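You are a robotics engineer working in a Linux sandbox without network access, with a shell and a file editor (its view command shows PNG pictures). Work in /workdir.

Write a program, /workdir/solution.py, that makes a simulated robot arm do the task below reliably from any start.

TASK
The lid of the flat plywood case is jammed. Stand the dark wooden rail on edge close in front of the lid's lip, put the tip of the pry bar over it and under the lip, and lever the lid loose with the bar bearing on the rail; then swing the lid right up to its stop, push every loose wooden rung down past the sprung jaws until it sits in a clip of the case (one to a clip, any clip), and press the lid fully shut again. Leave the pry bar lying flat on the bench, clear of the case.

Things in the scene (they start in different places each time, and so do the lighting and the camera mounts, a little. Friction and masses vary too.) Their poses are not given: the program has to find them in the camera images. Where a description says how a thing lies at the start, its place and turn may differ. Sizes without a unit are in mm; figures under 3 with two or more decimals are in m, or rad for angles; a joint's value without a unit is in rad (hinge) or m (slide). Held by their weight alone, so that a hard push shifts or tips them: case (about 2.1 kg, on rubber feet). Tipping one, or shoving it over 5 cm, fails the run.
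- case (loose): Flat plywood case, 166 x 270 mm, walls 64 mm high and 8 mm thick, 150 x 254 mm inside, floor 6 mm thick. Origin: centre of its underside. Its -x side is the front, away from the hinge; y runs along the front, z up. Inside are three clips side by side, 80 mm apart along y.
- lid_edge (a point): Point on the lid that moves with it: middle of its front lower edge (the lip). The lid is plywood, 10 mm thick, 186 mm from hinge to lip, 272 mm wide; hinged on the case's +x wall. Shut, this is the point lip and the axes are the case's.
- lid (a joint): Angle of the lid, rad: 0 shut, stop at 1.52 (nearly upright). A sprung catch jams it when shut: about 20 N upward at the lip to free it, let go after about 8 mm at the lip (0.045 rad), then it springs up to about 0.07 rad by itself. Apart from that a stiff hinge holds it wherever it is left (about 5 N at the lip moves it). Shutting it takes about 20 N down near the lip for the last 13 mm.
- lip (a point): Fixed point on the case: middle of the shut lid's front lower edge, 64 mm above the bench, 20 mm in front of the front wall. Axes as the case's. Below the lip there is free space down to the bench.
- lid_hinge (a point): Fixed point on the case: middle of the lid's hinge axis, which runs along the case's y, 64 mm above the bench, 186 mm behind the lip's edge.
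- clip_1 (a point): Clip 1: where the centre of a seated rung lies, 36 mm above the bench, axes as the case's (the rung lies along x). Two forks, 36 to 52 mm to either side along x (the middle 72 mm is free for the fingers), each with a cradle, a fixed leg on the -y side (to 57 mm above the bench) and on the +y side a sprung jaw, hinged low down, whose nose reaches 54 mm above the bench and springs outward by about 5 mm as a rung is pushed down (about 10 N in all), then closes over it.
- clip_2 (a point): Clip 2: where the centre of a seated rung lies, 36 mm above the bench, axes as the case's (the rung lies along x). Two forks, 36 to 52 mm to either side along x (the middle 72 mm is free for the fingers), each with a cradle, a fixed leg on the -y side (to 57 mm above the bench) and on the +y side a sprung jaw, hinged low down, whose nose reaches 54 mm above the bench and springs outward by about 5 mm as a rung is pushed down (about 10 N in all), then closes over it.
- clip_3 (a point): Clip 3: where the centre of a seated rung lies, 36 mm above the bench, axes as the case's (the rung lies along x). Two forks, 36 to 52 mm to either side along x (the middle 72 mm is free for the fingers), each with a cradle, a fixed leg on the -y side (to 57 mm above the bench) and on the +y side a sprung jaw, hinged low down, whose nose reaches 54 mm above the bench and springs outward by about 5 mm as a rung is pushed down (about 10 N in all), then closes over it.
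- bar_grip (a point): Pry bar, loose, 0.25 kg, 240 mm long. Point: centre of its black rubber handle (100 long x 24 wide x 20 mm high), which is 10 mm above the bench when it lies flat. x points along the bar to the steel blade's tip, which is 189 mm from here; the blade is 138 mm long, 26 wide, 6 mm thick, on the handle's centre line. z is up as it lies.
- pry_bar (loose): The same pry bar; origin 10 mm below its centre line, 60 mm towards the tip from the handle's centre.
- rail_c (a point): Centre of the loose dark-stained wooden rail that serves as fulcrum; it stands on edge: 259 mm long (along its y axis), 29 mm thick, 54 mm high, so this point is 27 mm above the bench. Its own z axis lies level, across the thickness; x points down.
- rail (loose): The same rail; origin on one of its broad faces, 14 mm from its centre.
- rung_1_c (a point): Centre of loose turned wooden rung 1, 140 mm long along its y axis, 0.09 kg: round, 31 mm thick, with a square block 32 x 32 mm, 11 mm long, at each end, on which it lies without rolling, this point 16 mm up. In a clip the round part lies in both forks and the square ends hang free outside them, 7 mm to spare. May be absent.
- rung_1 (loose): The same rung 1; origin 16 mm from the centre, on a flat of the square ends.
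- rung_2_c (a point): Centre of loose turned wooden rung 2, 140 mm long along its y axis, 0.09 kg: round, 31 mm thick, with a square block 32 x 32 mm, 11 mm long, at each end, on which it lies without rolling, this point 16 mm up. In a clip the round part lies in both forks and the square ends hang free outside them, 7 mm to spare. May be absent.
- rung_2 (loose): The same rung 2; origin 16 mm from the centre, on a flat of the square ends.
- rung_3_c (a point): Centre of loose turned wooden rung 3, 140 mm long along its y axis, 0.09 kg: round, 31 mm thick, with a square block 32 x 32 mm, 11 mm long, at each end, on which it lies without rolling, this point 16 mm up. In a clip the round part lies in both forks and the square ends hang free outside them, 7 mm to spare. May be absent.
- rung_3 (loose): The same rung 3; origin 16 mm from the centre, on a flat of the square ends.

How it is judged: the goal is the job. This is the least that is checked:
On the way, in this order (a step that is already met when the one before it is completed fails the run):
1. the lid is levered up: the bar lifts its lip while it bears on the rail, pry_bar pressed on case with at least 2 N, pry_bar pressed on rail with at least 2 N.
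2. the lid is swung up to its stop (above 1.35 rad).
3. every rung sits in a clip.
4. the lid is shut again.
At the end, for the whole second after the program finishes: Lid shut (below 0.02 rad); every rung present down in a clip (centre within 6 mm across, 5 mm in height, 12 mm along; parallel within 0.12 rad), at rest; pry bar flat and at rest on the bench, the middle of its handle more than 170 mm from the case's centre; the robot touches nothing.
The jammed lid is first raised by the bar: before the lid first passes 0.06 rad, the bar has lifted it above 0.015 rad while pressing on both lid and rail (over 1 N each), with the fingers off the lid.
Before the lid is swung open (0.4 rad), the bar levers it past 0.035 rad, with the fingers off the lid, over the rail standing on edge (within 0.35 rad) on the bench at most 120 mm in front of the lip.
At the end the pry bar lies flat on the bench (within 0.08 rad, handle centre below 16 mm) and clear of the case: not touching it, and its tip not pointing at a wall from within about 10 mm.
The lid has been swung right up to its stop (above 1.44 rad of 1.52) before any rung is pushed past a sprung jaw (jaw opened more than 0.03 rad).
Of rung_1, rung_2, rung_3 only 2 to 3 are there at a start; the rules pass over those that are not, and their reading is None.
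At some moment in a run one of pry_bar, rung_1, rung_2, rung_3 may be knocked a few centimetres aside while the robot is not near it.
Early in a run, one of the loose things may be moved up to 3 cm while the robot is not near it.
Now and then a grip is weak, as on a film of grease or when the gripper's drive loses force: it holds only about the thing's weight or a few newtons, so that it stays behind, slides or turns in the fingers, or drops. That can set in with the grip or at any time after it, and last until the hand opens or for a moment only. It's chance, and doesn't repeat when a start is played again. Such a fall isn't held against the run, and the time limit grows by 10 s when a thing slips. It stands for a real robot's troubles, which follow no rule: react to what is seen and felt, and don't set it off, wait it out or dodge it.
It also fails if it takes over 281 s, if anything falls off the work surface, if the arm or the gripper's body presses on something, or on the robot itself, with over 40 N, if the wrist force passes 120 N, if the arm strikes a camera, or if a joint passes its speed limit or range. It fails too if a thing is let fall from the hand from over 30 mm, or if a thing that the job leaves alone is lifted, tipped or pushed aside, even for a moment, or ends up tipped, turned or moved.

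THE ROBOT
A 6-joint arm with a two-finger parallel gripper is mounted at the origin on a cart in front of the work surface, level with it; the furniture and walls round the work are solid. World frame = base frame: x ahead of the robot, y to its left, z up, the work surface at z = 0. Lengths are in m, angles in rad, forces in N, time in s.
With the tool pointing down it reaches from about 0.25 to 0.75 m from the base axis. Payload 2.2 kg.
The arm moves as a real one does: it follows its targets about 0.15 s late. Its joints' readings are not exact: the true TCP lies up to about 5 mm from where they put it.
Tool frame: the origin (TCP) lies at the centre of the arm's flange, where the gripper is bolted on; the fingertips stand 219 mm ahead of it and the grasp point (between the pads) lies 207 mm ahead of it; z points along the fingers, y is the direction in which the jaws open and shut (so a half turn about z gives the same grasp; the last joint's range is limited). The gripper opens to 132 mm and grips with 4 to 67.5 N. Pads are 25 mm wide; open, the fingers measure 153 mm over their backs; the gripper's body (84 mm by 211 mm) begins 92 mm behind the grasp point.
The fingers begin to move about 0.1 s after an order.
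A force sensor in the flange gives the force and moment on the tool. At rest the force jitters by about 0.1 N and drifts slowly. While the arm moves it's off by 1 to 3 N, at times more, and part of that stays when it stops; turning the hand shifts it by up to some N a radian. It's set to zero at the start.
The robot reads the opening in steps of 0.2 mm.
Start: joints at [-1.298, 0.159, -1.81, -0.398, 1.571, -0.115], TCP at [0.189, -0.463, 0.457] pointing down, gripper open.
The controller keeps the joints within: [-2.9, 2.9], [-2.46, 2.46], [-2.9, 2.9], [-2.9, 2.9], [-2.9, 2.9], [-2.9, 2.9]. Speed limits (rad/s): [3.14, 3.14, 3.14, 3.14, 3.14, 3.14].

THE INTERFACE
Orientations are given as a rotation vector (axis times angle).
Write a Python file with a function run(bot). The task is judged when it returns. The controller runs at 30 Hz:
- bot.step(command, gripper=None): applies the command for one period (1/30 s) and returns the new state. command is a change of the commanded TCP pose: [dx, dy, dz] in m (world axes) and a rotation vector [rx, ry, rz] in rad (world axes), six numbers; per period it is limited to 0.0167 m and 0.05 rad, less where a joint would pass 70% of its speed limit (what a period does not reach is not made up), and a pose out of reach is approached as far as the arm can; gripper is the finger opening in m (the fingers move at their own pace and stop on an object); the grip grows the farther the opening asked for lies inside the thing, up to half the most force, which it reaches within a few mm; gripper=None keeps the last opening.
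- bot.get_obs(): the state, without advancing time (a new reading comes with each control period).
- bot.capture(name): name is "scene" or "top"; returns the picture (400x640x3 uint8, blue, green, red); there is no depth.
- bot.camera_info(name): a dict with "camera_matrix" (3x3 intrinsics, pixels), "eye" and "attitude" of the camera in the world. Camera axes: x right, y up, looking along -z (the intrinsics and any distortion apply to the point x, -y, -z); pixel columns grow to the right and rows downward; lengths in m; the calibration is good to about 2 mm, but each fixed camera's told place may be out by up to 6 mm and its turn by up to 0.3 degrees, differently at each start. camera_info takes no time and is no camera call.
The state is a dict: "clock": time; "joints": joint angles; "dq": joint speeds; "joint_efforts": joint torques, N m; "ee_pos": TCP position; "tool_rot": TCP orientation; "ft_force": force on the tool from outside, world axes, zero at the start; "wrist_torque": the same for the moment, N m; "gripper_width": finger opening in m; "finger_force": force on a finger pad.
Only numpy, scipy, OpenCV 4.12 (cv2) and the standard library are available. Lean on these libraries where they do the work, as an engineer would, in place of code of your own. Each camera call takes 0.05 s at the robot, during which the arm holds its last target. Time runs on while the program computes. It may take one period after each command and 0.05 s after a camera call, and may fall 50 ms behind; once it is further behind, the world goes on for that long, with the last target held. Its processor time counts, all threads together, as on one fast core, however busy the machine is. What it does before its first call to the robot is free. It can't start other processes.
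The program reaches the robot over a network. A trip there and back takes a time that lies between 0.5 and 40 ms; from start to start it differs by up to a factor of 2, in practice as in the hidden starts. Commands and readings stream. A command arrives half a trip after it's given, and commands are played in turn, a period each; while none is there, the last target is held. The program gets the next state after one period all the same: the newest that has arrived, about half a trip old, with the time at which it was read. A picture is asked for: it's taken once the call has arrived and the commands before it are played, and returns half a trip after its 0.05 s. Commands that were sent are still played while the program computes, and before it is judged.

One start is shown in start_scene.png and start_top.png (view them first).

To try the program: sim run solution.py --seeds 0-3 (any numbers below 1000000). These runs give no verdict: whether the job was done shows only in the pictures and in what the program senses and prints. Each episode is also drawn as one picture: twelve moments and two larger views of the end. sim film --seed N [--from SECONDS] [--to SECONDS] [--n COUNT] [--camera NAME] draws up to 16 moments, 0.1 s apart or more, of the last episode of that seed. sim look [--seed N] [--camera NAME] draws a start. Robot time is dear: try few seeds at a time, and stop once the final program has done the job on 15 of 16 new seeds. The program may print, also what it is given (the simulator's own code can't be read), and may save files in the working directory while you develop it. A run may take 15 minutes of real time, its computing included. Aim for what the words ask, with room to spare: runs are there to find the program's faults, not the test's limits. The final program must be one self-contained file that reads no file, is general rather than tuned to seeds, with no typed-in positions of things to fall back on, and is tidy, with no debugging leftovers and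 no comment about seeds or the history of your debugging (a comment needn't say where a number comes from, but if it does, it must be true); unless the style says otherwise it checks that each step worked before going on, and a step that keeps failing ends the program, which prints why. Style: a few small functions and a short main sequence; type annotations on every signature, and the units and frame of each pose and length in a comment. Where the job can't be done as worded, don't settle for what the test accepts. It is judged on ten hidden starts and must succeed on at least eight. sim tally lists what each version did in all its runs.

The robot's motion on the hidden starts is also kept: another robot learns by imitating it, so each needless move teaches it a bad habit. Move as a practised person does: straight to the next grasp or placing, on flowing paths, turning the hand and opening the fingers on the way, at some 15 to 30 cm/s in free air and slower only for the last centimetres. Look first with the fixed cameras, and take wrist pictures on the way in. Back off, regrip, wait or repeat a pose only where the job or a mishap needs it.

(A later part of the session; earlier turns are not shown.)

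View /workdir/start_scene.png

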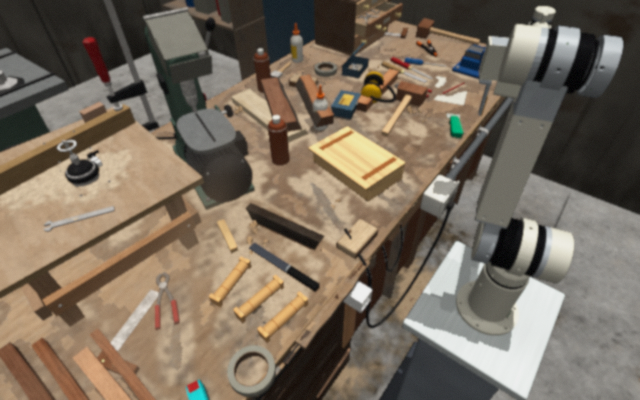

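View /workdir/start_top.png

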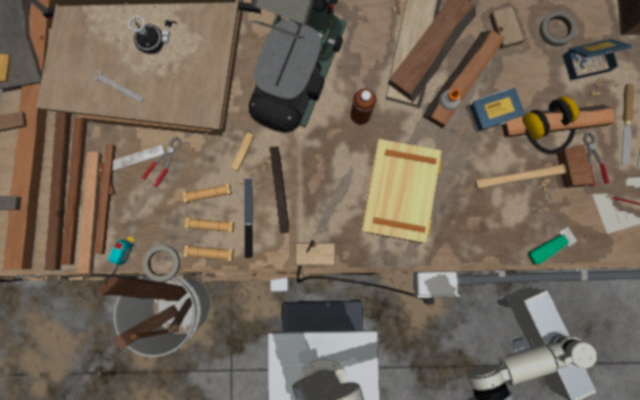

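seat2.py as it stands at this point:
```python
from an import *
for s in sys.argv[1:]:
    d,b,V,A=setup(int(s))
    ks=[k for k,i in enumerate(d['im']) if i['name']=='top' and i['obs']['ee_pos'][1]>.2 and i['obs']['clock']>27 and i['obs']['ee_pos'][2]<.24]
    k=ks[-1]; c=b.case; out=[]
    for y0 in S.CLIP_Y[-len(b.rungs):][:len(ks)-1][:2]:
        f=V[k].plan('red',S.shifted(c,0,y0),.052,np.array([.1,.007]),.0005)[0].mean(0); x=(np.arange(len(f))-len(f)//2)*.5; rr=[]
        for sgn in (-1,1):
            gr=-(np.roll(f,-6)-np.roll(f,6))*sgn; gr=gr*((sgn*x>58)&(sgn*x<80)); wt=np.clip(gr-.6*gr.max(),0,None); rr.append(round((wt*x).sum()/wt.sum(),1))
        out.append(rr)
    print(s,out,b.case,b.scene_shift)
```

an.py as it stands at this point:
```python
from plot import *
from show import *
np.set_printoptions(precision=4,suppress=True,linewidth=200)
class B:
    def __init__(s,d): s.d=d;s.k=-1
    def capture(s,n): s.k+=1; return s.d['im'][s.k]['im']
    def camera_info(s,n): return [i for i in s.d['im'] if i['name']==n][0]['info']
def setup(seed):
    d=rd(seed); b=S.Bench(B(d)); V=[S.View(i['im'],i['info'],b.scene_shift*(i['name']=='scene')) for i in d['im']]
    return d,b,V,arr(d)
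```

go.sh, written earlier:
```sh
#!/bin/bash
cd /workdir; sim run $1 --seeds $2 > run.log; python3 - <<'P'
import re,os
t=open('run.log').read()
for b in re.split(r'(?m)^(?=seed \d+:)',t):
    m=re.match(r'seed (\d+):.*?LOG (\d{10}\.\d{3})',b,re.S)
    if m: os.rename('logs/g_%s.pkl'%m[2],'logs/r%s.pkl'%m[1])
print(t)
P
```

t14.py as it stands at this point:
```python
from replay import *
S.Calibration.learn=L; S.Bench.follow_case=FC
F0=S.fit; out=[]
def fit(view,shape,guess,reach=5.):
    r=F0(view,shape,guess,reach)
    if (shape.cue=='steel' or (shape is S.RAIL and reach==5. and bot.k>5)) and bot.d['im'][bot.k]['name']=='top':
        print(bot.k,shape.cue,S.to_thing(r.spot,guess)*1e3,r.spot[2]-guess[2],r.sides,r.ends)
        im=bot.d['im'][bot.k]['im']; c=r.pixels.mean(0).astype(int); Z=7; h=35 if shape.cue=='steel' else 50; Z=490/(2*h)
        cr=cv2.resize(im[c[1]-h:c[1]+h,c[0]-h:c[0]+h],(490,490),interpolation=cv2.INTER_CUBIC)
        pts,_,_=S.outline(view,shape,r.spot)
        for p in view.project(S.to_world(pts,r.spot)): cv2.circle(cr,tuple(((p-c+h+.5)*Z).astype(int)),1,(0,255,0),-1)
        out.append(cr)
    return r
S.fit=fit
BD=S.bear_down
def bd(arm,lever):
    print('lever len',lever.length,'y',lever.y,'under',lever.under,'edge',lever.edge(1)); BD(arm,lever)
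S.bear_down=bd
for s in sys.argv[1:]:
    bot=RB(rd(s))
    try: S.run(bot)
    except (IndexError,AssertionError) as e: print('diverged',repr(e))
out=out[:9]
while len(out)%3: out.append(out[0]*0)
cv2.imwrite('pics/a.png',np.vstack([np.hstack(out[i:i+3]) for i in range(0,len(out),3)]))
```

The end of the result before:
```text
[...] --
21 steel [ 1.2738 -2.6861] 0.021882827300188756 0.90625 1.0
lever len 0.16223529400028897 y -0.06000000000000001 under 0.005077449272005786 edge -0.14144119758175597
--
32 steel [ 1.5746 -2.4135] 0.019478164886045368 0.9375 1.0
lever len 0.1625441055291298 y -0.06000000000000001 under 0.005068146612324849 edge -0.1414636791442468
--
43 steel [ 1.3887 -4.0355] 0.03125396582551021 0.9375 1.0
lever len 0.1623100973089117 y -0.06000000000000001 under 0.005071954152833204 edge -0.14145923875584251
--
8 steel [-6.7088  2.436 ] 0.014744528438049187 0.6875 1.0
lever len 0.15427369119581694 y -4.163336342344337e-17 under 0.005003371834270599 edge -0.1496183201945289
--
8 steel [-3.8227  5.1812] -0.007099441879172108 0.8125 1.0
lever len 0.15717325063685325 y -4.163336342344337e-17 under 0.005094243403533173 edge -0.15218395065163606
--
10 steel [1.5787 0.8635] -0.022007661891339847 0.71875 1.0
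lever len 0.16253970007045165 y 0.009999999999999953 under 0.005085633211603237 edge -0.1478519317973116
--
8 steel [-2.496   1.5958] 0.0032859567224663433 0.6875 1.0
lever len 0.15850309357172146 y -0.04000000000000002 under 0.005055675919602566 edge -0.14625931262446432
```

```bash
cd /workdir && sed -i "s/if (shape.cue=='steel' or (shape is S.RAIL and reach==5. and bot.k>5))/if shape.cue=='steel'/" t14.py && python3 t14.py 101 103 22 23 102 21 100 >/dev/null
```

View /workdir/pics/a.png

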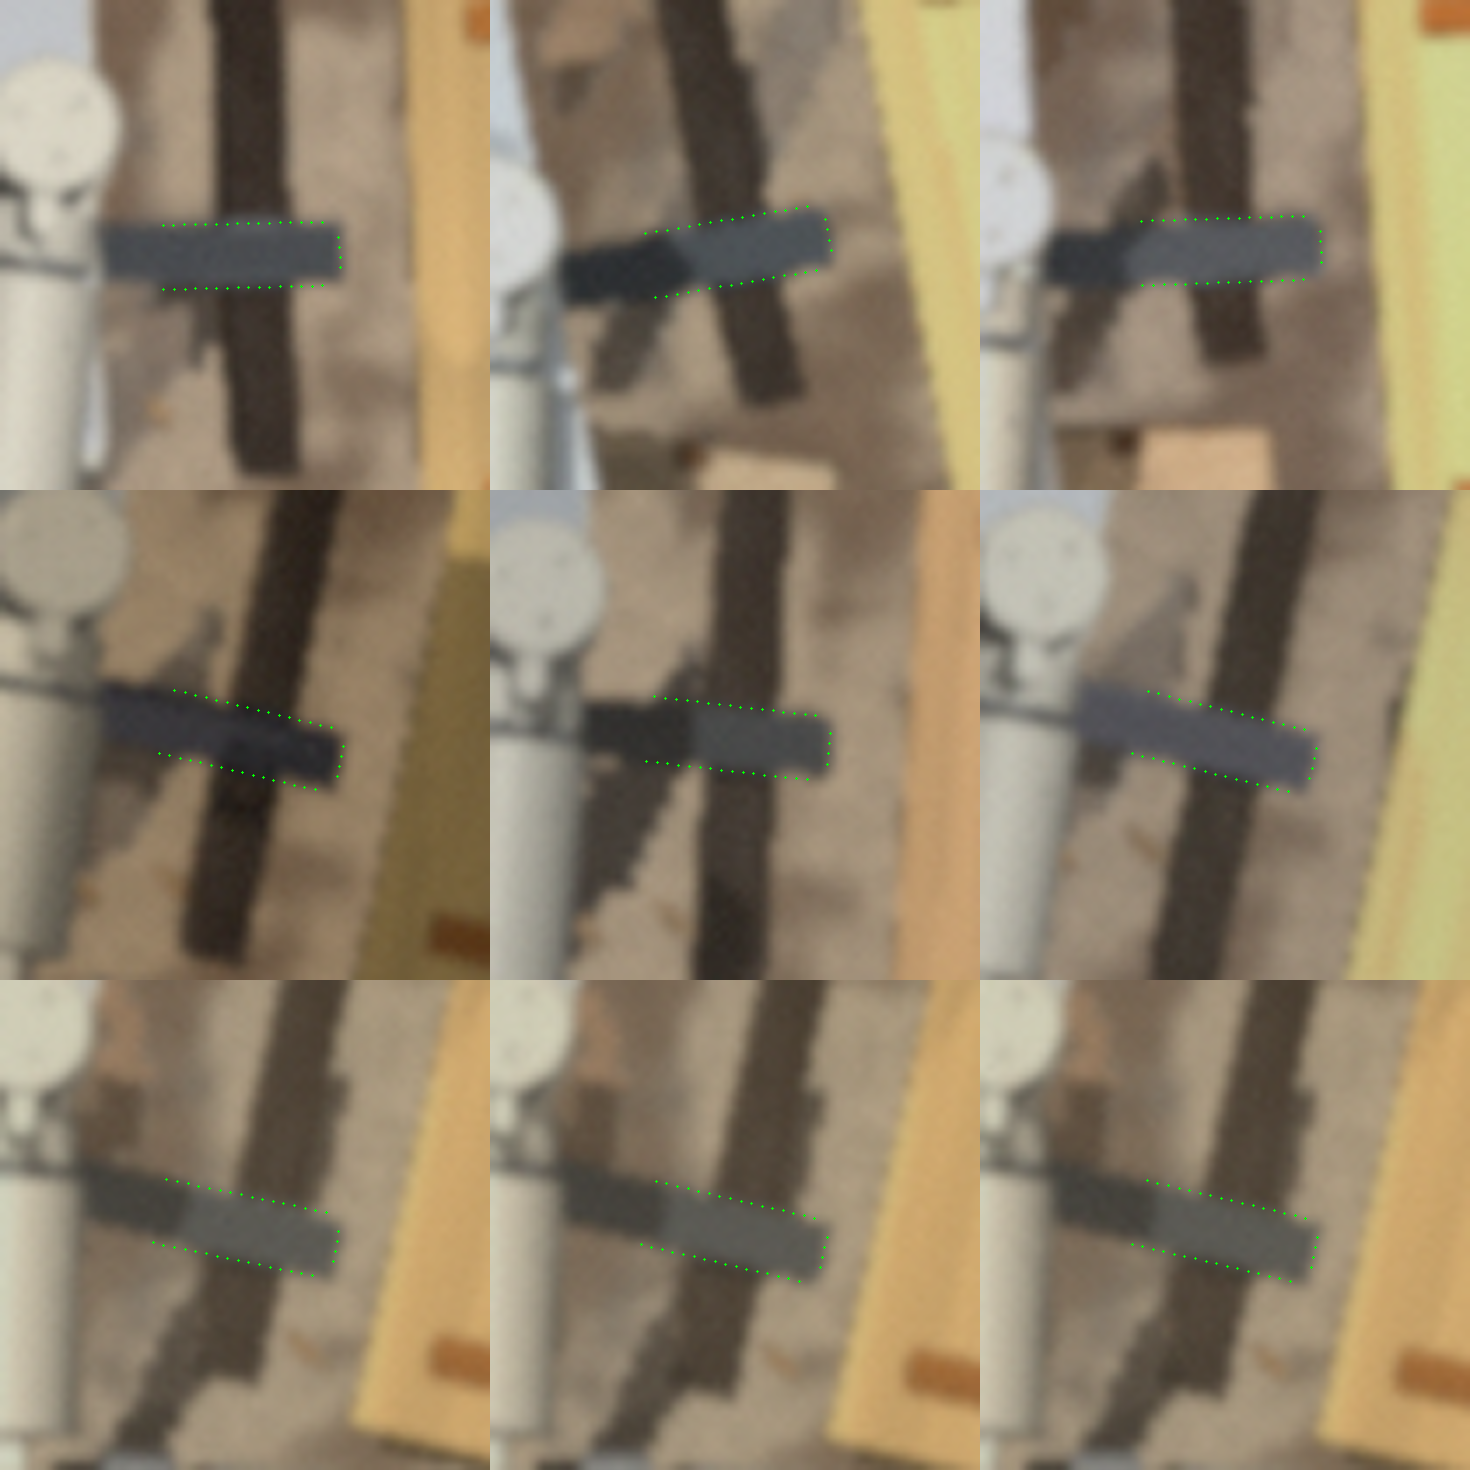

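```bash
cd /workdir && python3 plot.py 101 33 55; ./go.sh dev.py 100,102
```

View /workdir/pics/p.png

```text
seed 100: ran (60.69 s, 0.45 s of it while the program computed)
  peaks (forces smoothed over 0.04 s; joint_speed as a share of its limit): {'wrist_N': 46.53, 'joint_speed': 0.6}
  printed:
    open 1.5200000000000002 0.10307516157627106
    open 1.5200000000000002 0.12050103396177292
    push 0.00033012292539347926 [-7.1864  4.5883 17.5604]
    open 1.5200000000000002 0.12466548383235931
    push -0.00022377625009922797 [-3.443   2.5884 15.7651]
    open 1.5200000000000002 0.1245809942483902
    push -0.00017836392362563513 [-2.3294  2.2795 15.7444]
    shut -0.0004360229159320467 0.0
    LOG 1799221778.688
seed 102: ran (53.65 s, 0.45 s of it while the program computed)
  peaks (forces smoothed over 0.04 s; joint_speed as a share of its limit): {'wrist_N': 48.06, 'joint_speed': 0.46}
  printed:
    open 1.5400000000000003 0.08223742246627808
    open 1.5200000000000002 0.12064478546380997
    push -0.002136234453514775 [-7.7206  5.4572 18.2546]
    open 1.5200000000000002 0.12048476189374924
    push 0.0005989365908655522 [-6.3771  4.9724 17.752 ]
    shut -0.00030987085182478113 0.0
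    LOG 1799221736.617
seed 100 drawn, picture: /workdir/pics/film_64_100.png
seed 102 drawn, picture: /workdir/pics/film_64_102.png
2 run
```

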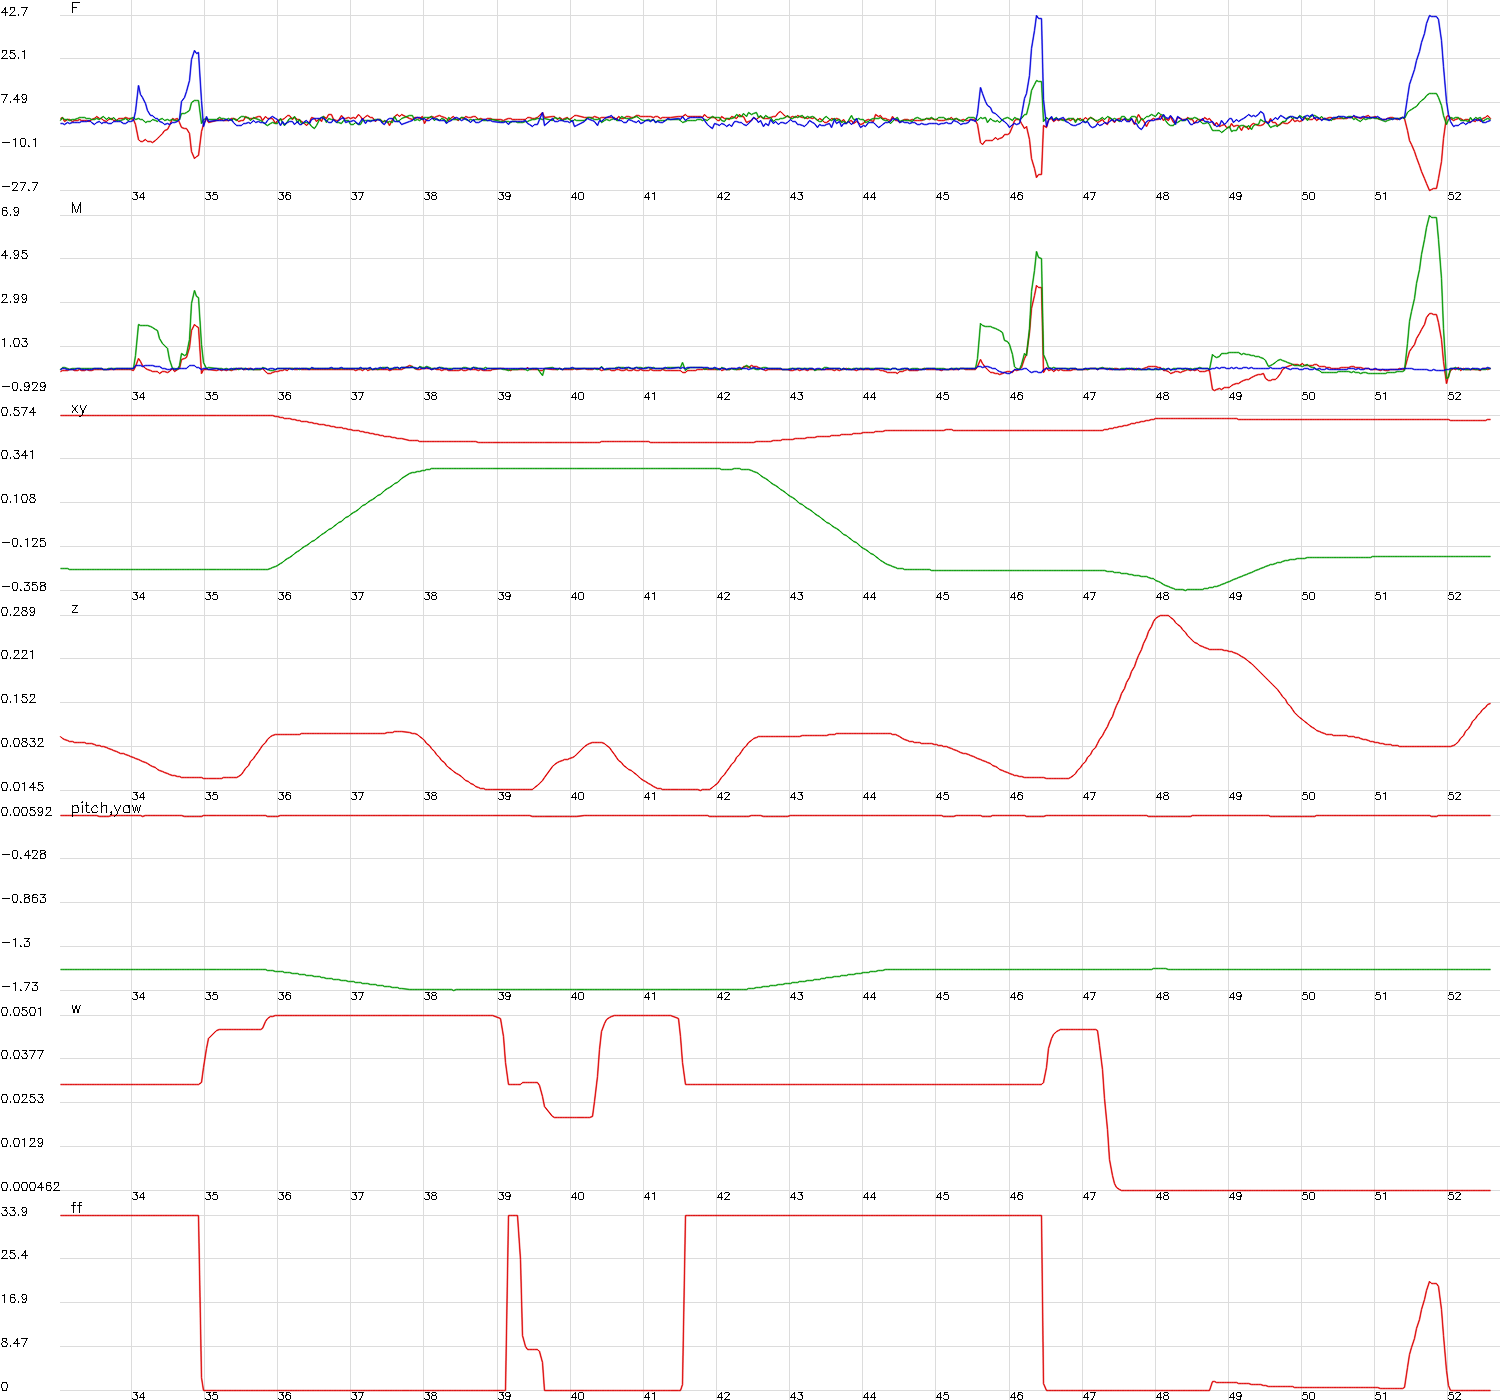

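View /workdir/pics/film_64_102.png

```bash
cd /workdir && python3 plot.py 102; python3 seat2.py 100 101 102 103
```

View /workdir/pics/p.png

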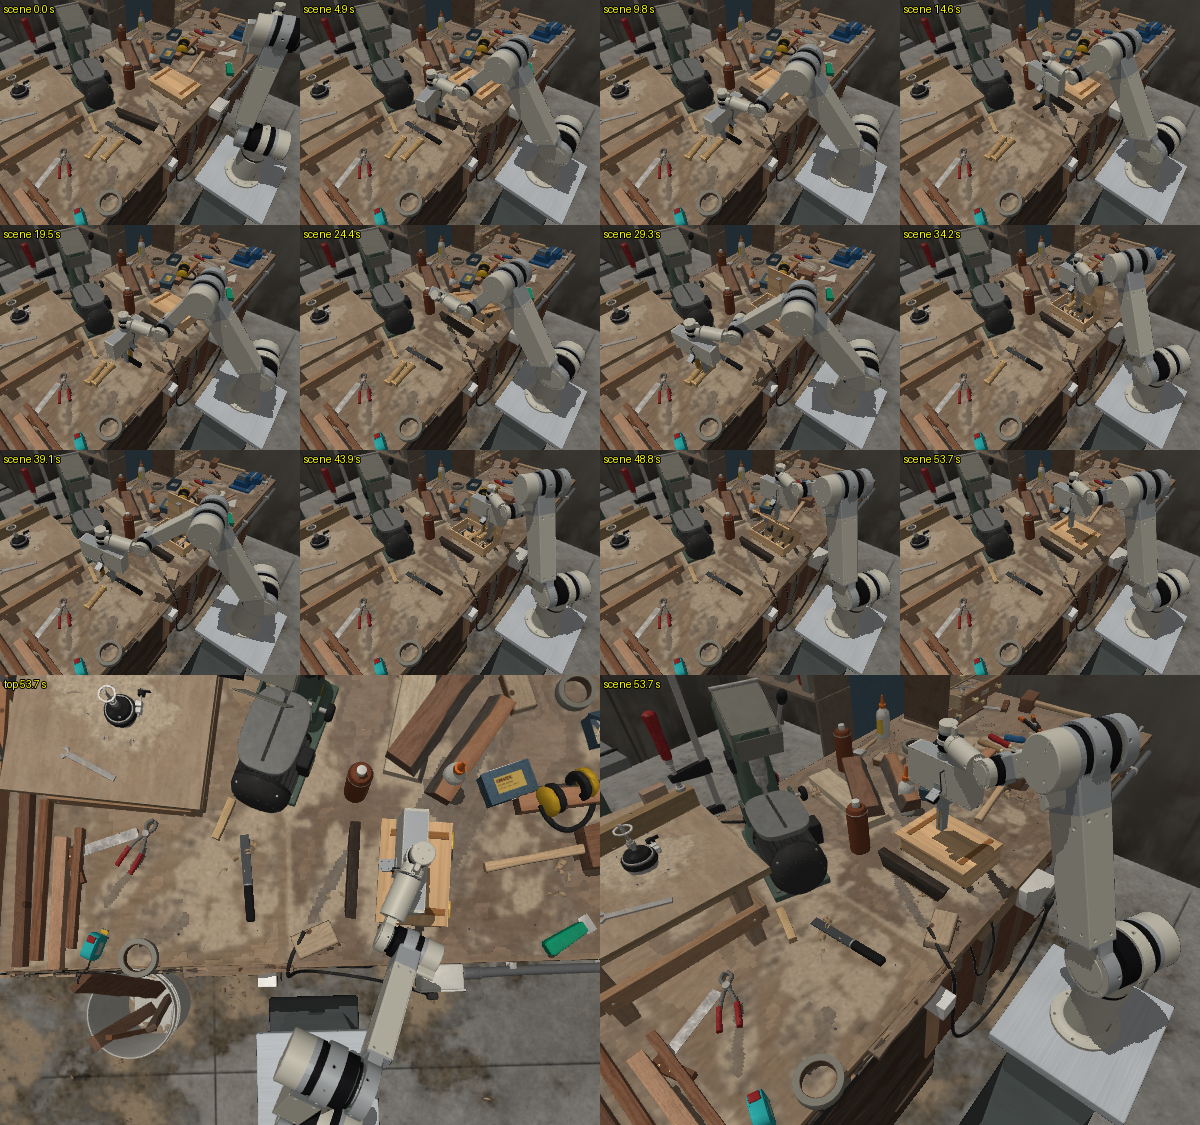

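```text
100 [[np.float64(-70.3), np.float64(73.9)], [np.float64(-69.9), np.float64(75.5)]] [ 0.583  -0.2349 -1.7975] [-0.0044 -0.0016  0.    ]
101 [[np.float64(-63.5), np.float64(75.2)], [np.float64(-74.3), np.float64(62.6)]] [ 0.5748 -0.2505 -1.5254] [-0.0032 -0.0069  0.    ]
102 [[np.float64(-64.7), np.float64(68.4)]] [ 0.5672 -0.274  -1.6688] [ 0.0112 -0.0044  0.    ]
103 [[np.float64(-72.6), np.float64(73.4)]] [ 0.5198 -0.2053 -1.3899] [0.0025 0.0157 0.    ]
```

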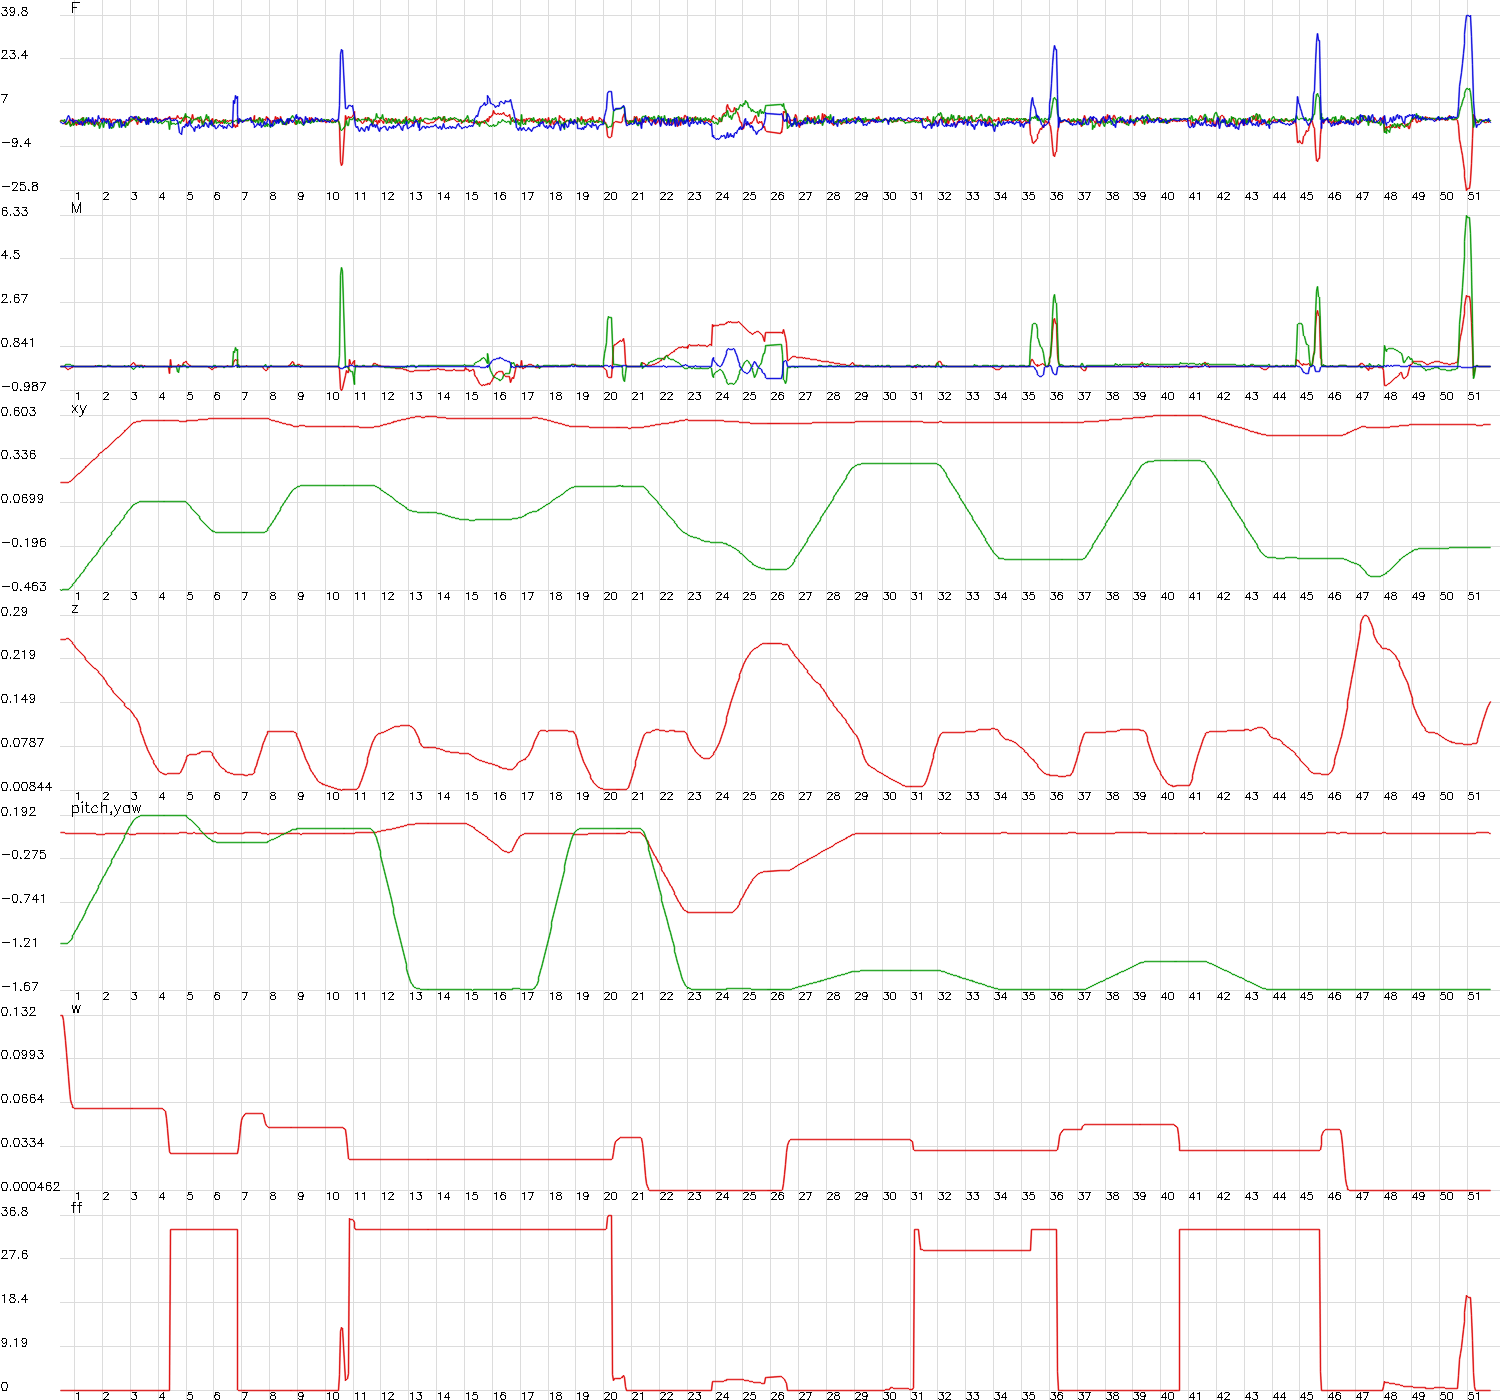

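```bash
cd /workdir && cat > inj.py <<'E'
import sys; sys.path.insert(0,'/workdir')
import numpy as np, solution as S, rec
from scipy.spatial.transform import Rotation as R
np.set_printoptions(precision=4,suppress=True,linewidth=200)
class Inj:
    """faults: list of (held width, test(pose,arm,bench), kind)"""
    def __init__(s,b,faults): s.b=b; s.f=list(faults); s.n=0; s.kind=None
    def __getattr__(s,k): return getattr(s.b,k)
    def step(s,c,gripper=None):
        a=G.get('arm')
        if s.kind is None and s.f and a.held==s.f[0][0] and s.f[0][1](a.pose,a,G['bench']):
            s.w,_,s.kind=s.f.pop(0); s.n=0; s.g=a.state['gripper_width']; print('INJECT',s.kind,s.w,'t=%.1f'%a.state['clock'])
        if s.kind=='drop':
            s.n+=1; gripper=s.w+.002
            if s.n>7: s.kind=None
        elif s.kind=='weak':
            if gripper>s.w or a.held is None: s.kind=None
            else: gripper=s.g+.0002
        return s.b.step(c,gripper=gripper)
G={}
A0,B0=S.Arm.__init__,S.Bench.__init__
def a0(s,b): G['arm']=s; A0(s,b)
def b0(s,b): G['bench']=s; B0(s,b)
S.Arm.__init__=a0; S.Bench.__init__=b0
def go(bot,faults): rec.wrap(lambda r:S.run(Inj(r,faults)),bot)
cx=lambda p,b:S.to_thing(p,b.case)[0]
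E
cat > f1.py <<'E'
import sys; sys.path.insert(0,'/workdir')
from inj import *
def run(bot): go(bot,[(S.RAIL_THICK,lambda p,a,b:p[2]>.05 and cx(p,b)>-.24,'drop'),(S.HANDLE_WIDE,lambda p,a,b:p[2]>.09 and abs(p[3]-a.source[3])>.6,'drop'),
  (S.RUNG_THICK,lambda p,a,b:p[1]<.2,'drop'),(S.RUNG_THICK,lambda p,a,b:cx(p,b)>-.03,'drop')])
E
./go.sh f1.py 103
```

```text
seed 103: ran (55.29 s, 1.16 s of it while the program computed)
  peaks (forces smoothed over 0.04 s; joint_speed as a share of its limit): {'wrist_N': 36.35, 'joint_speed': 0.4}
  printed:
    INJECT drop 0.029 t=5.1
    loosening the lid: the thing slipped out of the fingers
    INJECT drop 0.024 t=17.2
    loosening the lid: the thing slipped out of the fingers
    open 1.5200000000000002 0.09708407521247864
    open 1.5200000000000002 0.11113344877958298
    INJECT drop 0.031 t=42.5
    seating a rung: the thing slipped out of the fingers
    open 1.5200000000000002 0.10971289128065109
    INJECT drop 0.031 t=48.5
    seating a rung: the thing slipped out of the fingers
    seating a rung: the rung has moved
    seating a rung: the rung has moved
    stopped: seating a rung failed 4 times
    LOG 1799221926.516
seed 103 drawn, picture: /workdir/pics/film_65_103.png
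1 run
```

```bash
cd /workdir && cat > tops.py <<'E'
from an import *
s=int(sys.argv[1]); t0=float(sys.argv[2]); t1=float(sys.argv[3]) if len(sys.argv)>3 else 999
d=rd(s); print([(k,i['name'][0],round(i['obs']['clock'],1)) for k,i in enumerate(d['im'])])
o=[]
for k,i in enumerate(d['im']):
    if i['name']=='top' and t0<=i['obs']['clock']<=t1:
        im=cv2.resize(i['im'][110:320,130:510],None,fx=1.35,fy=1.35,interpolation=cv2.INTER_CUBIC); cv2.putText(im,'%d %.1f'%(k,i['obs']['clock']),(5,20),0,.7,(0,255,0),2); o.append(im)
o=o[:15]
while len(o)%3: o.append(o[0]*0)
cv2.imwrite('pics/a.png',np.vstack([np.hstack(o[i:i+3]) for i in range(0,len(o),3)]))
E
python3 tops.py 103 5
```

View /workdir/pics/a.png

View /workdir/pics/film_65_103.png

```text
[(0, 't', 0.1), (1, 's', 0.1), (2, 's', 0.6), (3, 's', 3.2), (4, 't', 4.4), (5, 's', 5.7), (6, 't', 5.8), (7, 't', 7.8), (8, 's', 7.9), (9, 's', 9.0), (10, 't', 10.1), (11, 's', 12.4), (12, 's', 13.9), (13, 't', 15.8), (14, 't', 17.7), (15, 't', 19.5), (16, 's', 19.6), (17, 't', 19.7), (18, 's', 19.8), (19, 't', 19.8), (20, 's', 20.0), (21, 's', 20.0), (22, 's', 21.2), (23, 't', 22.9), (24, 't', 25.1), (25, 't', 31.8), (26, 's', 31.9), (27, 't', 37.1), (28, 's', 37.2), (29, 's', 37.3), (30, 't', 37.4), (31, 's', 37.5), (32, 's', 37.5), (33, 's', 40.0), (34, 't', 41.2), (35, 's', 43.1), (36, 's', 43.2), (37, 's', 43.2), (38, 't', 43.3), (39, 's', 43.5), (40, 's', 44.6), (41, 't', 45.9), (42, 's', 49.1), (43, 's', 49.2), (44, 's', 49.2), (45, 't', 49.3), (46, 't', 51.8), (47, 's', 52.0), (48, 's', 53.5), (49, 's', 53.6), (50, 's', 53.9)]
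```

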